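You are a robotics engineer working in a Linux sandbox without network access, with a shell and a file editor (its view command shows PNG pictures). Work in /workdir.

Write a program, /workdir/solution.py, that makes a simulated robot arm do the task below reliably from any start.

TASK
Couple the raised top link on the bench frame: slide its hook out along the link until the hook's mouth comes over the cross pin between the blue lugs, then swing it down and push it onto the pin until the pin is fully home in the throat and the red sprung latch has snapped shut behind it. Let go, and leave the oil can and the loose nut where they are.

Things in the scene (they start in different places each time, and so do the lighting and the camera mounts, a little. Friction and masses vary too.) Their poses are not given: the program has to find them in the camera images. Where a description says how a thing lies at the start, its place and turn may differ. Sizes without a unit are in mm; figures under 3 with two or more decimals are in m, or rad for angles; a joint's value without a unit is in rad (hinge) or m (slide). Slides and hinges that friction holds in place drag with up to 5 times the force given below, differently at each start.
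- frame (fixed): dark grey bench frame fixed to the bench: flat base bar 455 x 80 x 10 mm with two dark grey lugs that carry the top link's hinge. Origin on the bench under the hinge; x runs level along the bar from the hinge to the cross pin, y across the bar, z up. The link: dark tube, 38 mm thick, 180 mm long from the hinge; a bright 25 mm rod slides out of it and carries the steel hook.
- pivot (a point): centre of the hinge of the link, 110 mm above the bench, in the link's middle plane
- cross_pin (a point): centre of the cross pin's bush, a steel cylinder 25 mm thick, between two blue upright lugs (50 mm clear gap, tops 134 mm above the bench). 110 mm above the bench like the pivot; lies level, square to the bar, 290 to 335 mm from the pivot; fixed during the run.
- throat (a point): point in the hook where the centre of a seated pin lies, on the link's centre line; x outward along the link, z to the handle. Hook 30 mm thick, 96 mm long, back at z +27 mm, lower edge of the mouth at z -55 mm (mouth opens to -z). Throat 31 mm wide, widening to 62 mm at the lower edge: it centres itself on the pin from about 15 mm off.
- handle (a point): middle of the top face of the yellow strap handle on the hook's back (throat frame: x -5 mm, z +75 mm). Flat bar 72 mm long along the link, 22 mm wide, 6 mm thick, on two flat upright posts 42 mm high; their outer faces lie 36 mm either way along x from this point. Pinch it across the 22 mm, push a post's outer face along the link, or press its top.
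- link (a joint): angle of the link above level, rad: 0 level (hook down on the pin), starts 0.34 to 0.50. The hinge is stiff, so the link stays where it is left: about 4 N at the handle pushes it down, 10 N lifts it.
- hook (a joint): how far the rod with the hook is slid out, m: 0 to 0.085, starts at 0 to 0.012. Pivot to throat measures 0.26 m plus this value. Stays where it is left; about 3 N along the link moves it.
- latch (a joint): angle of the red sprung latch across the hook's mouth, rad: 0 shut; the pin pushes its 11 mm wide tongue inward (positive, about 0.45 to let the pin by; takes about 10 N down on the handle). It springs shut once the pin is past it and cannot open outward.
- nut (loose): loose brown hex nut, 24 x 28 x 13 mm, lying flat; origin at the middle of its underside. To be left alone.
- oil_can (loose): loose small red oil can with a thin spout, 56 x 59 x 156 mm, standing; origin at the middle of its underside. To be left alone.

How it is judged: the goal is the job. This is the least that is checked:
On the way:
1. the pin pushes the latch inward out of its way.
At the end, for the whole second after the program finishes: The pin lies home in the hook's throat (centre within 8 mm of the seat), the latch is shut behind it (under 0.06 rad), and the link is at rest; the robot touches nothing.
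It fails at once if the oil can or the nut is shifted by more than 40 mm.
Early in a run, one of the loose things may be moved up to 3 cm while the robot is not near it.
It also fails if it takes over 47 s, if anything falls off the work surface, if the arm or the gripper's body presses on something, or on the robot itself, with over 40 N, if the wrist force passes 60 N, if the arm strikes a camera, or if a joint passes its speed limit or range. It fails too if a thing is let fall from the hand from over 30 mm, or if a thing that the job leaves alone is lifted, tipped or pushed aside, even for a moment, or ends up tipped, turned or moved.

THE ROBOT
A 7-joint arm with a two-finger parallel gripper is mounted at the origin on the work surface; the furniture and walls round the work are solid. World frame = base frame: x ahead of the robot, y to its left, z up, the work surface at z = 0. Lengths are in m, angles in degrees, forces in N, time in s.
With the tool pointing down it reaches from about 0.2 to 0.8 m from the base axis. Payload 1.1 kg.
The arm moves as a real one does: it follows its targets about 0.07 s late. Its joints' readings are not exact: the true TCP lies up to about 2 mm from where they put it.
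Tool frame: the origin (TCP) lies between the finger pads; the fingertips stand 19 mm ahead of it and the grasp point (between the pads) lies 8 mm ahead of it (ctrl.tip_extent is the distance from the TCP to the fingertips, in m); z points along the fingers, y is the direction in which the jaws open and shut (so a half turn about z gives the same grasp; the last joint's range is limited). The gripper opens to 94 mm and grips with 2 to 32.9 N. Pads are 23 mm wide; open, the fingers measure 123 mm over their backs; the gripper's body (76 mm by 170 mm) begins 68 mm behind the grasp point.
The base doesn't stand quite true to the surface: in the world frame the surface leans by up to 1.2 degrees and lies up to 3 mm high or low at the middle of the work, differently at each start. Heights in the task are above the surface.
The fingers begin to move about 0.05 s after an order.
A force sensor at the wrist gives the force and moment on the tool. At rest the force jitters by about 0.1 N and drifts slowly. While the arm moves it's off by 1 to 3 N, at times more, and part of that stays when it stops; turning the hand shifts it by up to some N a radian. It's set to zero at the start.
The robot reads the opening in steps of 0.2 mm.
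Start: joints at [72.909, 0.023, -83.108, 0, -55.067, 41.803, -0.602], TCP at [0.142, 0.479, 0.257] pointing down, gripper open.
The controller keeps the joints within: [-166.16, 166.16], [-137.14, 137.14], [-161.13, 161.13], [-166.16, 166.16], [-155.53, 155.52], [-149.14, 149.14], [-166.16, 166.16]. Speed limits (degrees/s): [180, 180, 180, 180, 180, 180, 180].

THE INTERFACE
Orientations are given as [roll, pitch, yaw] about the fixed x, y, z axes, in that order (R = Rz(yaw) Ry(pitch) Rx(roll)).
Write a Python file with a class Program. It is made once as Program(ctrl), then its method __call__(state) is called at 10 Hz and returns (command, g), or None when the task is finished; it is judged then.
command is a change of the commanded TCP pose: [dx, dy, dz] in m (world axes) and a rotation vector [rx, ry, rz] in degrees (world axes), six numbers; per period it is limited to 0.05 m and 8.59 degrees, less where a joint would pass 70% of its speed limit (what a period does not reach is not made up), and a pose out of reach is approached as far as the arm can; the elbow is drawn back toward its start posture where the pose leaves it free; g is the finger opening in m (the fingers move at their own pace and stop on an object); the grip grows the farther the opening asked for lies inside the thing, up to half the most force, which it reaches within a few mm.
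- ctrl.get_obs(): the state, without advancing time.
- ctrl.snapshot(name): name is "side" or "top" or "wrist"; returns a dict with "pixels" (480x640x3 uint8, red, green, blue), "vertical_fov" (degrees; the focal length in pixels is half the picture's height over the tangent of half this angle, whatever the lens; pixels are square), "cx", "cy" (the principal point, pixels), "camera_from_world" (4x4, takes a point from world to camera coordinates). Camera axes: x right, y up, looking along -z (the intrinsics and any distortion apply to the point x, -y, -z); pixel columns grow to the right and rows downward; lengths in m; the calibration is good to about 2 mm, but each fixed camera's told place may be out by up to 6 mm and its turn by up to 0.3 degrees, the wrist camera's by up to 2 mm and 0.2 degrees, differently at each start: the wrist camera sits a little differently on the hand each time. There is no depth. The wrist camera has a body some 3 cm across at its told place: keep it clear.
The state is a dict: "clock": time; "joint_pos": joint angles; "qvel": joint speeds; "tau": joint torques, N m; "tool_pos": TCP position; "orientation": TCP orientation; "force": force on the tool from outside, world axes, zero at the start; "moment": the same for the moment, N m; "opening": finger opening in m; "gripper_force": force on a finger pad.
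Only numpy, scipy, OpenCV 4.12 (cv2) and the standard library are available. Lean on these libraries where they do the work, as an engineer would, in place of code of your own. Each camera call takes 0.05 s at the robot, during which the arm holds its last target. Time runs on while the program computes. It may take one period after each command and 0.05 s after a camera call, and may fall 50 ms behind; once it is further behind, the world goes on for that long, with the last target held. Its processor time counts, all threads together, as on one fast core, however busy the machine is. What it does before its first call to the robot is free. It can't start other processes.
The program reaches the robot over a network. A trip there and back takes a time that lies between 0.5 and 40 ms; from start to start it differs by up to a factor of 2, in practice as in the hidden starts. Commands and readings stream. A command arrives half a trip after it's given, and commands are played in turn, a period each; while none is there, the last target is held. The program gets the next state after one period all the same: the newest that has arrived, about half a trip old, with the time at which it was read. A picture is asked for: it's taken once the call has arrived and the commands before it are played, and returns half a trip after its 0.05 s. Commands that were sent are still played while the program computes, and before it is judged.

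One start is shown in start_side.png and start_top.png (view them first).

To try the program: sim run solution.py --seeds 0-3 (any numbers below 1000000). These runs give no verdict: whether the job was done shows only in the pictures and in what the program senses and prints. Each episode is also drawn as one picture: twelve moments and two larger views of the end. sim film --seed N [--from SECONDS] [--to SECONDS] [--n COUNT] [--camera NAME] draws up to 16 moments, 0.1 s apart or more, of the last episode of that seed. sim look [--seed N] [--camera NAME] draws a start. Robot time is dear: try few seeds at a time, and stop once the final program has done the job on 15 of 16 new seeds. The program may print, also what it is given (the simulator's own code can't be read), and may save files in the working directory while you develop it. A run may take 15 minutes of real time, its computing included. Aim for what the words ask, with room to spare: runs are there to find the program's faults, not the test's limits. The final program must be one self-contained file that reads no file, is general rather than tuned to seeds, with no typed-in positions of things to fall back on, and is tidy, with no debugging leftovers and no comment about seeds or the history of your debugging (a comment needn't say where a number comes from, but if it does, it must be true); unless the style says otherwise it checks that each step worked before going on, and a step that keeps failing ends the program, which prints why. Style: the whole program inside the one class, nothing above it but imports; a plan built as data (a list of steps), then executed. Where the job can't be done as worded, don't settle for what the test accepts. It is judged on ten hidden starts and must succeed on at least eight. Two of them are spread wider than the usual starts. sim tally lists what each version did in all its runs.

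View /workdir/start_side.png

View /workdir/start_top.png

```bash
cd /workdir; ls -la; sim --help; sim run --help; sim look --help; sim film --help; nproc
```

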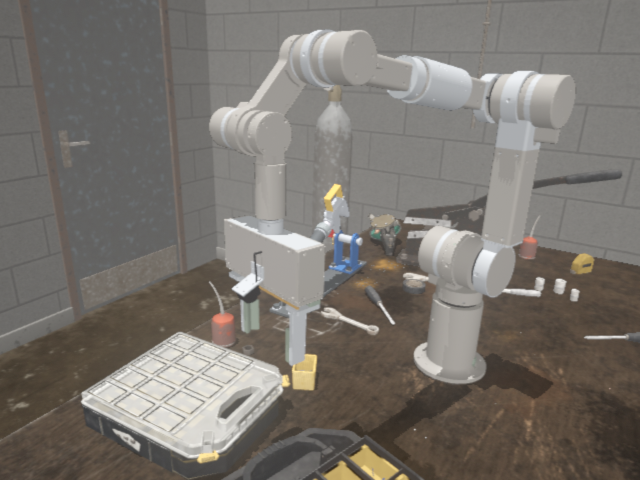

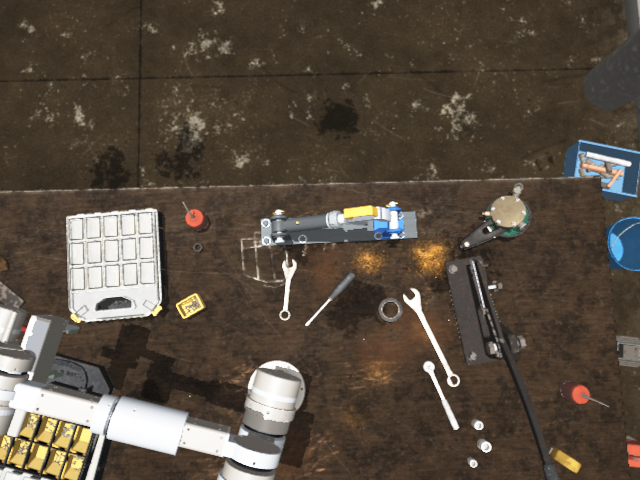

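```text
total 824
drwxr-xr-x  3 agent agent   4096 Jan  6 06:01 .
drwxr-xr-x 23 root  root    4096 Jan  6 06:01 ..
drwxr-xr-x  2 agent agent   4096 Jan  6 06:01 pics
-rw-r--r--  1 agent agent 361927 Jan  1  1970 start_side.png
-rw-r--r--  1 agent agent 466026 Jan  1  1970 start_top.png
usage: sim [-h] {run,look,film,tally} ...

positional arguments:
  {run,look,film,tally}

options:
  -h, --help            show this help message and exit
usage: sim run [-h] [--seeds SEEDS] [--film] program

positional arguments:
  program

options:
  -h, --help     show this help message and exit
  --seeds SEEDS
  --film
usage: sim look [-h] [--seed SEED] [--camera CAMERA]

options:
  -h, --help       show this help message and exit
  --seed SEED
  --camera CAMERA
usage: sim film [-h] [--seed SEED] [--from START] [--to STOP] [--n N]
                [--camera CAMERA]

options:
  -h, --help       show this help message and exit
  --seed SEED
  --from START
  --to STOP
  --n N
  --camera CAMERA
4
```

```bash
cd /workdir; for s in 0 1 2 3 4 5; do sim look --seed $s --camera top; done; sim look --seed 0 --camera wrist; sim look --seed 1; ls -R pics; python3 -c "import cv2,scipy,numpy;print(cv2.__version__,scipy.__version__,numpy.__version__)"; sim tally
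```

```text
picture: /workdir/pics/look_1.png
picture: /workdir/pics/look_2.png
picture: /workdir/pics/look_3.png
picture: /workdir/pics/look_4.png
picture: /workdir/pics/look_5.png
picture: /workdir/pics/look_6.png
picture: /workdir/pics/look_7.png
picture: /workdir/pics/look_8.png
pics:
look_1.png
look_2.png
look_3.png
look_4.png
look_5.png
look_6.png
look_7.png
look_8.png
4.12.0 1.16.1 2.3.5
no runs yet
```

```bash
cd /workdir; python3 -c "
import cv2,numpy as np
I=[cv2.imread(f'pics/look_{i}.png') for i in range(1,9)]
print([i.shape for i in I])
cv2.imwrite('m.png',np.vstack([np.hstack(I[0:2]),np.hstack(I[2:4]),np.hstack(I[4:6])]))"
```

View /workdir/m.png

View /workdir/pics/look_7.png

View /workdir/pics/look_8.png

```text
[(480, 640, 3), (480, 640, 3), (480, 640, 3), (480, 640, 3), (480, 640, 3), (480, 640, 3), (480, 640, 3), (480, 640, 3)]
```

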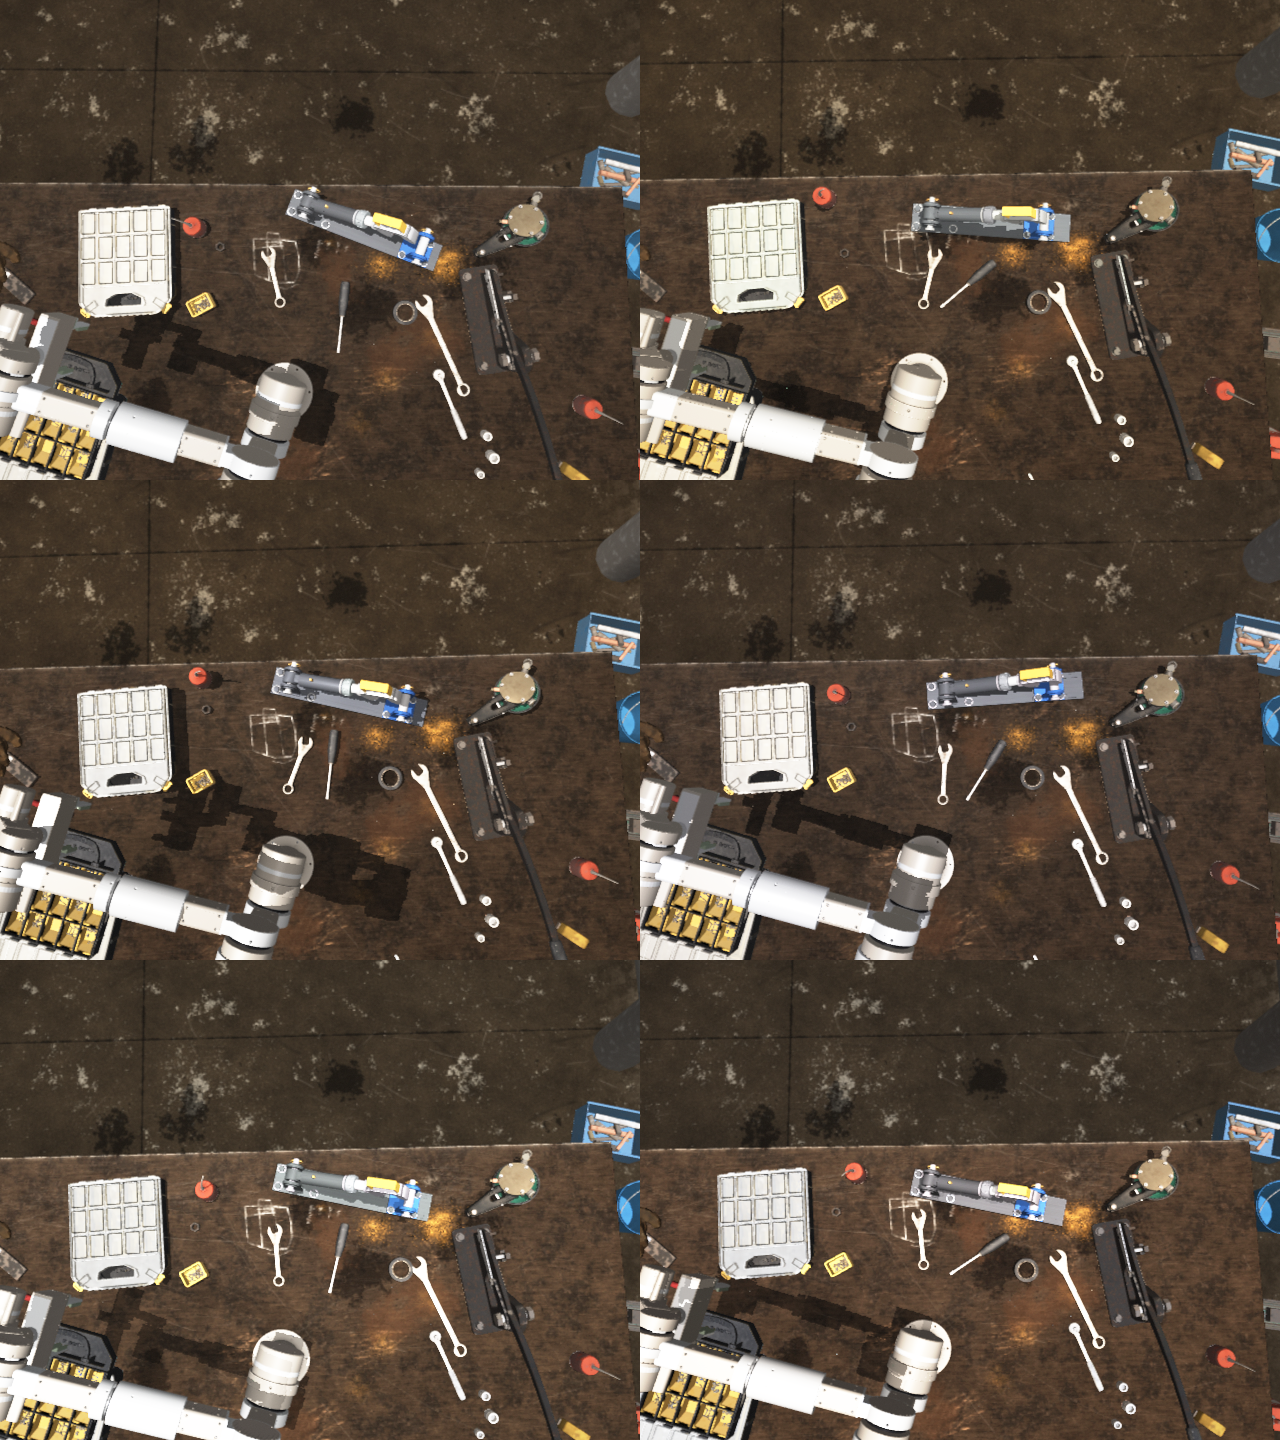

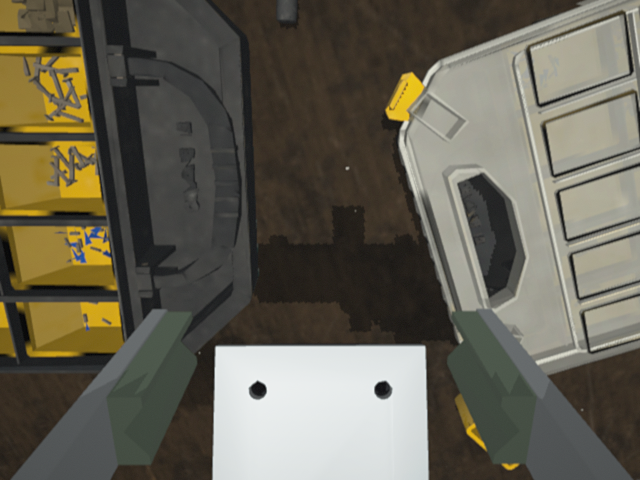

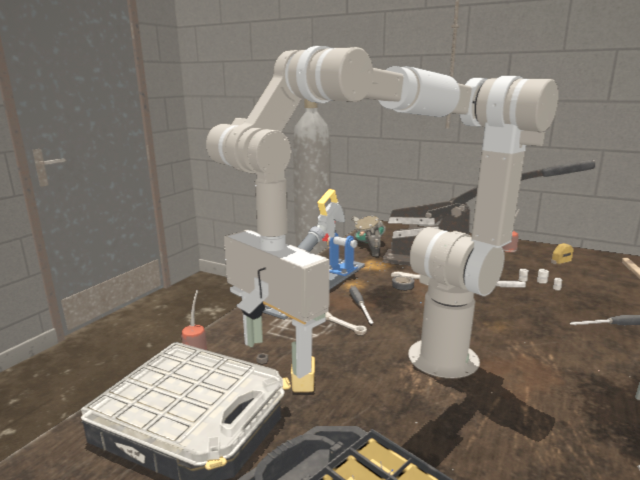

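```bash
cd /workdir; mkdir -p d; cat > p0.py <<'E'
import numpy as np, pickle, time
class Program:
    def __init__(s,c):
        s.c=c
        np.set_printoptions(precision=4,suppress=True)
        o=c.get_obs(); print(o, c.tip_extent, [a for a in dir(c) if a[0]!='_'])
        D={n:c.snapshot(n) for n in ('top','side','wrist')}
        for n,d in D.items(): print(n,{k:v for k,v in d.items() if k!='pixels'}, np.linalg.inv(d['camera_from_world']))
        pickle.dump((o,D),open('d/p0.pkl','wb'))
    def __call__(s,st): return None
E
sim run p0.py --seeds 0; ls d pics
```

```text
seed 0: ran (1.47 s)
  peaks (forces smoothed over 0.04 s; joint_speed as a share of its limit): {'wrist_N': 0.01, 'joint_speed': 0.0}
  printed:
    {'clock': 0.0, 'joint_pos': array([ 72.9083,   0.0561, -83.1648,   0.0055, -55.0797,  41.8009,
            -0.6003]), 'qvel': array([-0.1217, -0.06  , -0.0851,  0.016 ,  0.0123,  0.1693,  0.0362]), 'tau': array([ -0.0436, -20.6336,  20.5621,  -0.4452,   1.3229,   0.0131,
             0.008 ]), 'tool_pos': array([0.1418, 0.4791, 0.2567]), 'orientation': array([ 179.9934,   -0.1015, -106.4908]), 'force': array([0., 0., 0.]), 'moment': array([-0.0025, -0.0016, -0.0038]), 'gripper_force': 0.0, 'opening': 0.09405} 0.019 ['PlanningError', 'get_obs', 'snapshot', 'tip_extent']
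    top {'vertical_fov': 49.65029431732053, 'cx': 324.87161162285634, 'cy': 233.25526693894702, 'camera_from_world': array([[ 0.0027, -1.    , -0.0092, -0.1125],
           [ 0.9938,  0.0016,  0.1114, -0.446 ],
           [-0.1114, -0.0095,  0.9937, -1.4557],
           [ 0.    ,  0.    ,  0.    ,  1.    ]])} [[ 0.0027  0.9938 -0.1114  0.2814]
     [-1.      0.0016 -0.0095 -0.1256]
     [-0.0092  0.1114  0.9937  1.4952]
     [ 0.      0.      0.      1.    ]]
    side {'vertical_fov': 53.853514779492556, 'cx': 318.8534882991855, 'cy': 241.61490686123977, 'camera_from_world': array([[-0.8712, -0.4905, -0.0197,  0.2902],
           [ 0.1396, -0.286 ,  0.948 , -0.2737],
           [-0.4706,  0.8232,  0.3176, -1.0859],
           [ 0.    ,  0.    ,  0.    ,  1.    ]])} [[-0.8712  0.1396 -0.4706 -0.2201]
     [-0.4905 -0.286   0.8232  0.9579]
     [-0.0197  0.948   0.3176  0.6101]
     [ 0.      0.      0.      1.    ]]
    wrist {'vertical_fov': 54.73540560476223, 'cx': 323.5150850483227, 'cy': 241.93352207598667, 'camera_from_world': array([[ 0.9584, -0.2853, -0.0006, -0.0004],
           [ 0.271 ,  0.911 , -0.3108, -0.4339],
           [ 0.0892,  0.2977,  0.9505, -0.5518],
           [ 0.    ,  0.    ,  0.    ,  1.    ]])} [[ 0.9584  0.271   0.0892  0.1672]
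     [-0.2853  0.911   0.2977  0.5595]
     [-0.0006 -0.3108  0.9505  0.3896]
     [ 0.      0.      0.      1.    ]]
1 run
d:
p0.pkl

pics:
look_1.png
look_2.png
look_3.png
look_4.png
look_5.png
look_6.png
look_7.png
look_8.png
```

```bash
cd /workdir; cat > p1.py <<'E'
import numpy as np, pickle, cv2, os
from scipy.spatial.transform import Rotation as Rot
class Program:
    def __init__(s,c):
        s.c=c; np.set_printoptions(precision=3,suppress=True,linewidth=160)
        s.gen=s.run(); s.g=0.094; s.D=[]
    def __call__(s,st):
        s.st=st; s.p=np.array(st['tool_pos']); s.R=Rot.from_euler('xyz',st['orientation'],degrees=True)
        cmd=next(s.gen,None)
        return None if cmd is None else (cmd,s.g)
    def move(s,p,R,v=0.3,w=60):
        for k in range(2):
            dp=p-s.p; dr=(R*s.R.inv()).as_rotvec(degrees=True)
            if k and np.linalg.norm(dp)<.002: break
            n=int(np.ceil(max(np.linalg.norm(dp)/v,np.linalg.norm(dr)/w)*15))+2
            u=np.linspace(0,1,n+1); u=np.diff(u*u*(3-2*u))
            for a in u: yield np.r_[dp*a,dr*a]
            for _ in range(3): yield np.zeros(6)
            print(round(s.st['clock'],1),'err',p-s.p,(R*s.R.inv()).as_rotvec(degrees=True),'q',s.st['joint_pos'],'F',s.st['force'])
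    def plane(s,sh,uv,z):
        T=np.linalg.inv(sh['camera_from_world']); f=240/np.tan(np.radians(sh['vertical_fov'])/2)
        d=T[:3,:3]@[(uv[0]-sh['cx'])/f,-(uv[1]-sh['cy'])/f,-1]
        return T[:3,3]+d*(z-T[2,3])/d[2]
    def run(s):
        top=s.c.snapshot('top'); side=s.c.snapshot('side'); s.D+=[top,side]
        Tw=np.linalg.inv(s.c.snapshot('wrist')['camera_from_world'])
        Rc=s.R.inv()*Rot.from_matrix(Tw[:3,:3]); pc=s.R.inv().apply(Tw[:3,3]-s.p)
        h=cv2.cvtColor(top['pixels'],cv2.COLOR_RGB2HSV)
        def blobs(m,z):
            n,l,stt,ce=cv2.connectedComponentsWithStats(m)
            return [(s.plane(top,ce[i],z),stt[i,4]) for i in range(1,n) if stt[i,4]>60]
        Y=blobs(cv2.inRange(h,(20,90,170),(35,255,255)),.28)
        B=blobs(cv2.morphologyEx(cv2.inRange(h,(98,120,90),(120,255,255)),cv2.MORPH_CLOSE,np.ones((7,7))),.07)
        y,b=min(((y[0],b[0]) for y in Y for b in B),key=lambda q:np.linalg.norm((q[0]-q[1])[:2]))
        print(y,b)
        ex=b-y; ex[2]=0; ex/=np.linalg.norm(ex); ez=np.array([0,0,1.]); ey=np.cross(ez,ex)
        F=Rot.from_matrix(np.c_[ex,ey,ez]); M=(y+b)/2
        yield from s.move(s.p+[0.03,0,.15],s.R)
        mid=np.array([.38,.25,.42])
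        yield from s.move(mid,Rot.from_euler('xyz',[180,0,-160],degrees=True))
        for yaw,roll,pitch,dist in [(90,0,25,.36),(140,0,15,.36),(180,-35,0,.36),(180,0,0,.36),(180,35,0,.36),(180,50,0,.36)]:
            R=F*Rot.from_euler('x',roll,degrees=True)*Rot.from_euler('xyz',[180,-pitch,-yaw],degrees=True)
            if yaw==90: R=F*Rot.from_euler('xyz',[180,-pitch,-90],degrees=True)
            if yaw==140: R=F*Rot.from_euler('xyz',[180,-pitch,-135],degrees=True)
            look=(R*Rc).apply([0,0.12,-1]); cam=M-look*dist
            p=cam-R.apply(pc); print('goal',p)
            yield from s.move(p,R)
            s.D.append(s.c.snapshot('wrist'))
        pickle.dump(s.D,open(f'd/v{len(os.listdir("d"))}.pkl','wb'))
E
sim run p1.py --seeds 0; ls d pics
```

```text
seed 0: stopped at 11.05 s: the arm or the gripper's body pressed on something with over 40 N (11.05 s)
  peaks (forces smoothed over 0.04 s; joint_speed as a share of its limit): {'wrist_N': 39.12, 'joint_speed': 0.94}
  printed:
    [ 0.446 -0.265  0.28 ] [ 0.397 -0.361  0.07 ]
    1.5 err [ 0.    -0.    -0.003] [-0.261  0.092 -0.043] q [ 69.731   3.883 -61.345   0.004 -56.809  57.788  -3.819] F [-0.08   0.211 -0.106]
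    2.1 err [-0.     0.001  0.002] [ 0.245 -0.096  0.041] q [ 69.632   4.037 -61.663   0.005 -56.794  57.87   -3.834] F [ 0.132  0.311 -0.561]
    4.2 err [-0.  0.  0.] [-0.029  0.035  0.062] q [ 32.665  -4.135 -67.351   0.006 -60.363  56.376  12.73 ] F [ 0.522 -0.343 -0.047]
    goal [ 0.494 -0.349  0.383]
    7.8 err [-0.001  0.    -0.001] [ 0.091  0.222 -0.032] q [-33.889  43.274 -21.533  -4.311 -40.29   99.438  -9.394] F [ 0.933 -0.973 -0.658]
    goal [ 0.436 -0.355  0.394]
    9.5 err [ 0.001 -0.001  0.001] [-0.169 -0.143 -0.026] q [-44.483  22.193 -45.514   8.531 -47.243  78.315  31.878] F [ 0.363 -2.246 -0.732]
    goal [ 0.542 -0.36   0.357]
seed 0 drawn, picture: /workdir/pics/film_2_0.png
1 run
d:
p0.pkl

pics:
film_2_0.png
look_1.png
look_2.png
look_3.png
look_4.png
look_5.png
look_6.png
look_7.png
look_8.png
```

View /workdir/pics/film_2_0.png

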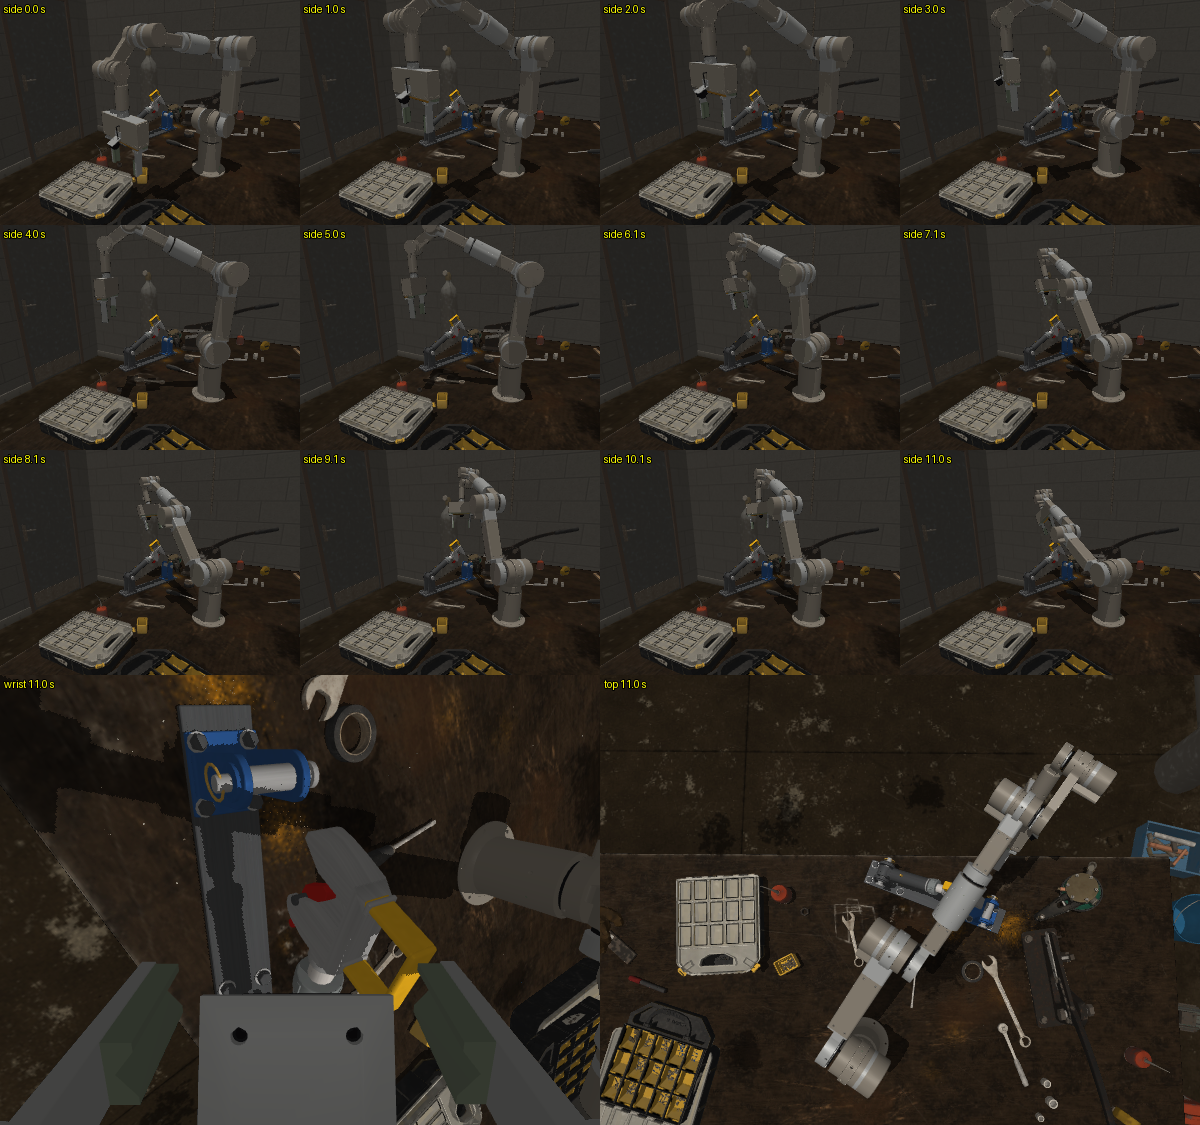

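```bash
cd /workdir; python3 - <<'E'
s=open('p1.py').read()
a=s.index("        for yaw,roll,pitch,dist"); 
s=s[:a]+'''        fn=f'd/v{len(os.listdir("d"))}.pkl'
        for yaw,roll,pitch,dist,lx,ly in [(-90,0,0,.33,0,.25),(180,0,0,.33,0,.15),(180,30,0,.33,0,.15),(180,45,0,.30,0.15,.15)]:
            R=F*Rot.from_euler('x',roll,degrees=True)*Rot.from_euler('xyz',[180,-pitch,yaw],degrees=True)
            look=(R*Rc).apply([lx,ly,-1]); look/=np.linalg.norm(look); cam=M-look*dist
            p=cam-R.apply(pc); print('goal',p)
            yield from s.move(p,R,w=45)
            s.D.append(s.c.snapshot('wrist'))
            pickle.dump(s.D,open(fn,'wb'))
'''
open('p1.py','w').write(s)
E
sim run p1.py --seeds 0; ls d; python3 -c "
import cv2,numpy as np,pickle
D=pickle.load(open('d/v1.pkl','rb'))
I=[d['pixels'][...,::-1] for d in D[2:]]
while len(I)<4: I.append(I[0]*0)
cv2.imwrite('m.png',np.vstack([np.hstack(I[0:2]),np.hstack(I[2:4])]))"
```

View /workdir/m.png

```text
seed 0: ran (15.64 s)
  peaks (forces smoothed over 0.04 s; joint_speed as a share of its limit): {'wrist_N': 0.7, 'joint_speed': 0.3}
  printed:
    [ 0.446 -0.265  0.28 ] [ 0.397 -0.361  0.07 ]
    1.5 err [ 0.    -0.    -0.003] [-0.261  0.092 -0.043] q [ 69.731   3.883 -61.345   0.004 -56.809  57.788  -3.819] F [-0.08   0.211 -0.106]
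    2.1 err [-0.     0.001  0.002] [ 0.245 -0.096  0.041] q [ 69.632   4.037 -61.663   0.005 -56.794  57.87   -3.834] F [ 0.132  0.311 -0.561]
    4.2 err [-0.  0.  0.] [-0.029  0.035  0.062] q [ 32.665  -4.135 -67.351   0.006 -60.363  56.376  12.73 ] F [ 0.522 -0.343 -0.047]
    goal [ 0.367 -0.284  0.371]
    7.4 err [ 0. -0. -0.] [ 0.063 -0.001 -0.006] q [-38.31   -4.44  -73.506  -0.054 -59.657  51.239 -11.12 ] F [ 0.989 -1.266 -0.11 ]
    goal [ 0.436 -0.287  0.367]
    11.0 err [-0. -0. -0.] [ 0.058 -0.006 -0.033] q [-33.896   4.655 -65.674  -0.054 -55.48   54.164  83.269] F [-0.873 -2.194  0.068]
    goal [ 0.35  -0.243  0.342]
    12.6 err [-0.001 -0.    -0.001] [ 0.043  0.041 -0.138] q [ -42.026  -38.219 -107.131    7.481  -58.737   23.207   75.925] F [-0.679 -1.753  0.074]
    goal [ 0.366 -0.245  0.32 ]
    13.7 err [ 0.002 -0.     0.001] [-0.113 -0.067  0.096] q [ -46.797  -51.465 -122.946   14.977  -55.917   10.157   69.781] F [-0.959 -2.099  0.059]
    14.3 err [0.    0.001 0.   ] [-0.057  0.081  0.173] q [ -46.761  -51.167 -122.735   14.978  -55.72    10.099   69.853] F [-1.056 -2.393  0.088]
seed 0 drawn, picture: /workdir/pics/film_3_0.png
1 run
p0.pkl
v1.pkl
```

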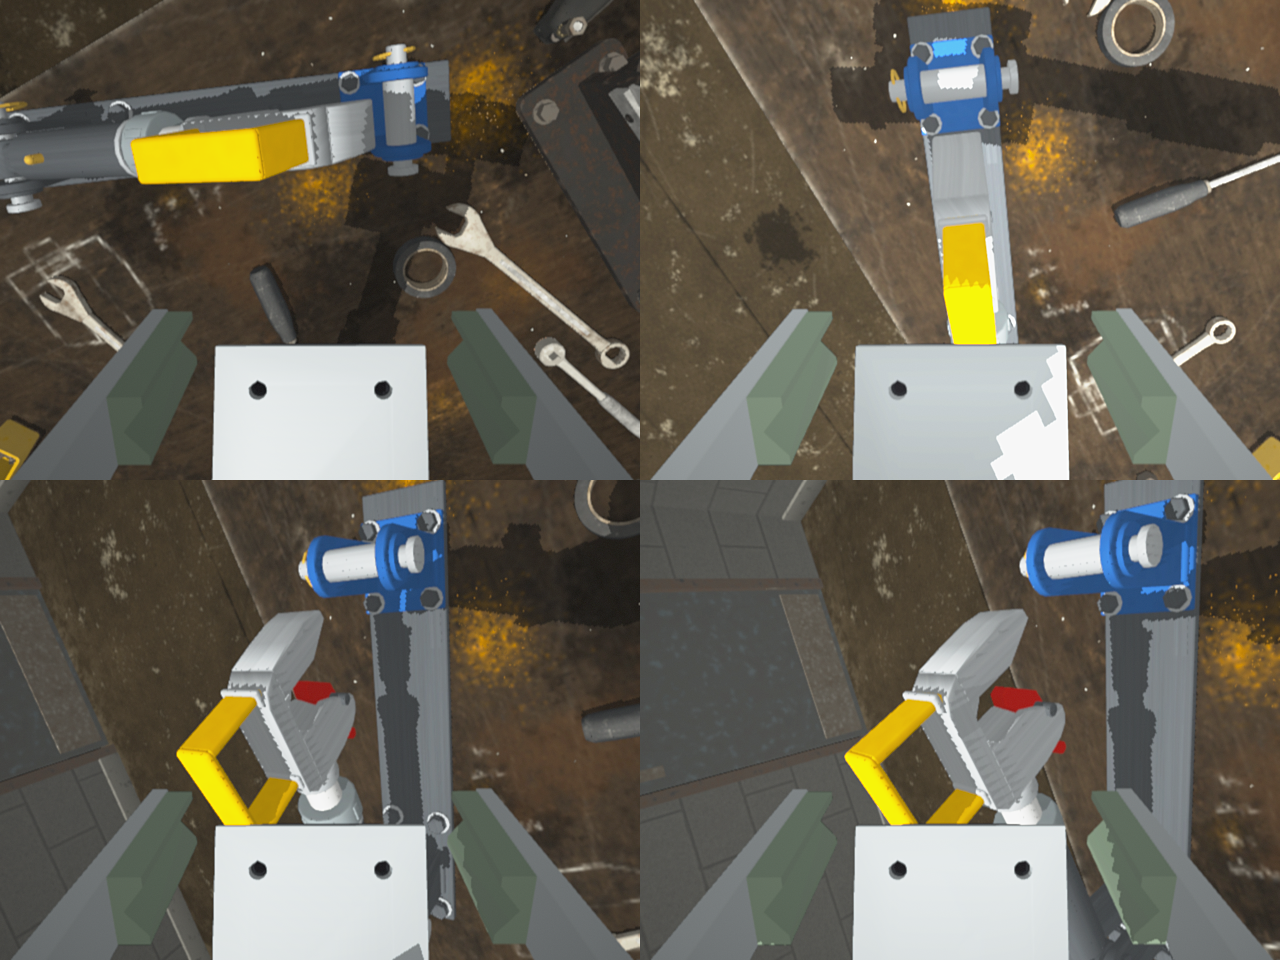

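```bash
cd /workdir; python3 -c "
import cv2,numpy as np,pickle
D=pickle.load(open('d/v1.pkl','rb'))
I=[d['pixels'][...,::-1] for d in D[2:]]
C=[I[0][20:200,280:480],I[1][0:180,210:410],I[2][0:180,280:480],I[3][0:180,370:570],I[2][180:360,160:360],I[3][180:360,200:400]]
C=[cv2.resize(c,None,fx=3,fy=3,interpolation=cv2.INTER_CUBIC) for c in C]
cv2.imwrite('m.png',np.vstack([np.hstack(C[0:3]),np.hstack(C[3:6])]))
for i,(u,v) in [(0,(200,160)),(0,(285,145)),(1,(325,250)),(1,(330,320)),(2,(225,235)),(2,(270,320)),(1,(310,47)),(1,(315,110)),(3,(540,60)),(1,(400,150)),(0,(480,85))]:
  print(D[2+i]['pixels'][v,u],cv2.cvtColor(D[2+i]['pixels'],cv2.COLOR_RGB2HSV)[v,u])
"
```

View /workdir/m.png

```text
[246 225  10] [ 27 245 246]
[190 148  10] [ 23 242 190]
[231 191  10] [ 25 244 231]
[247 247  10] [ 30 245 247]
[218 172  10] [ 23 243 218]
[172 135  10] [ 23 240 172]
[ 95 196 247] [100 157 247]
[ 56 106 171] [107 171 171]
[ 40  75 118] [107 169 118]
[144 112  67] [ 18 136 144]
[131  92  29] [ 19 199 131]
```

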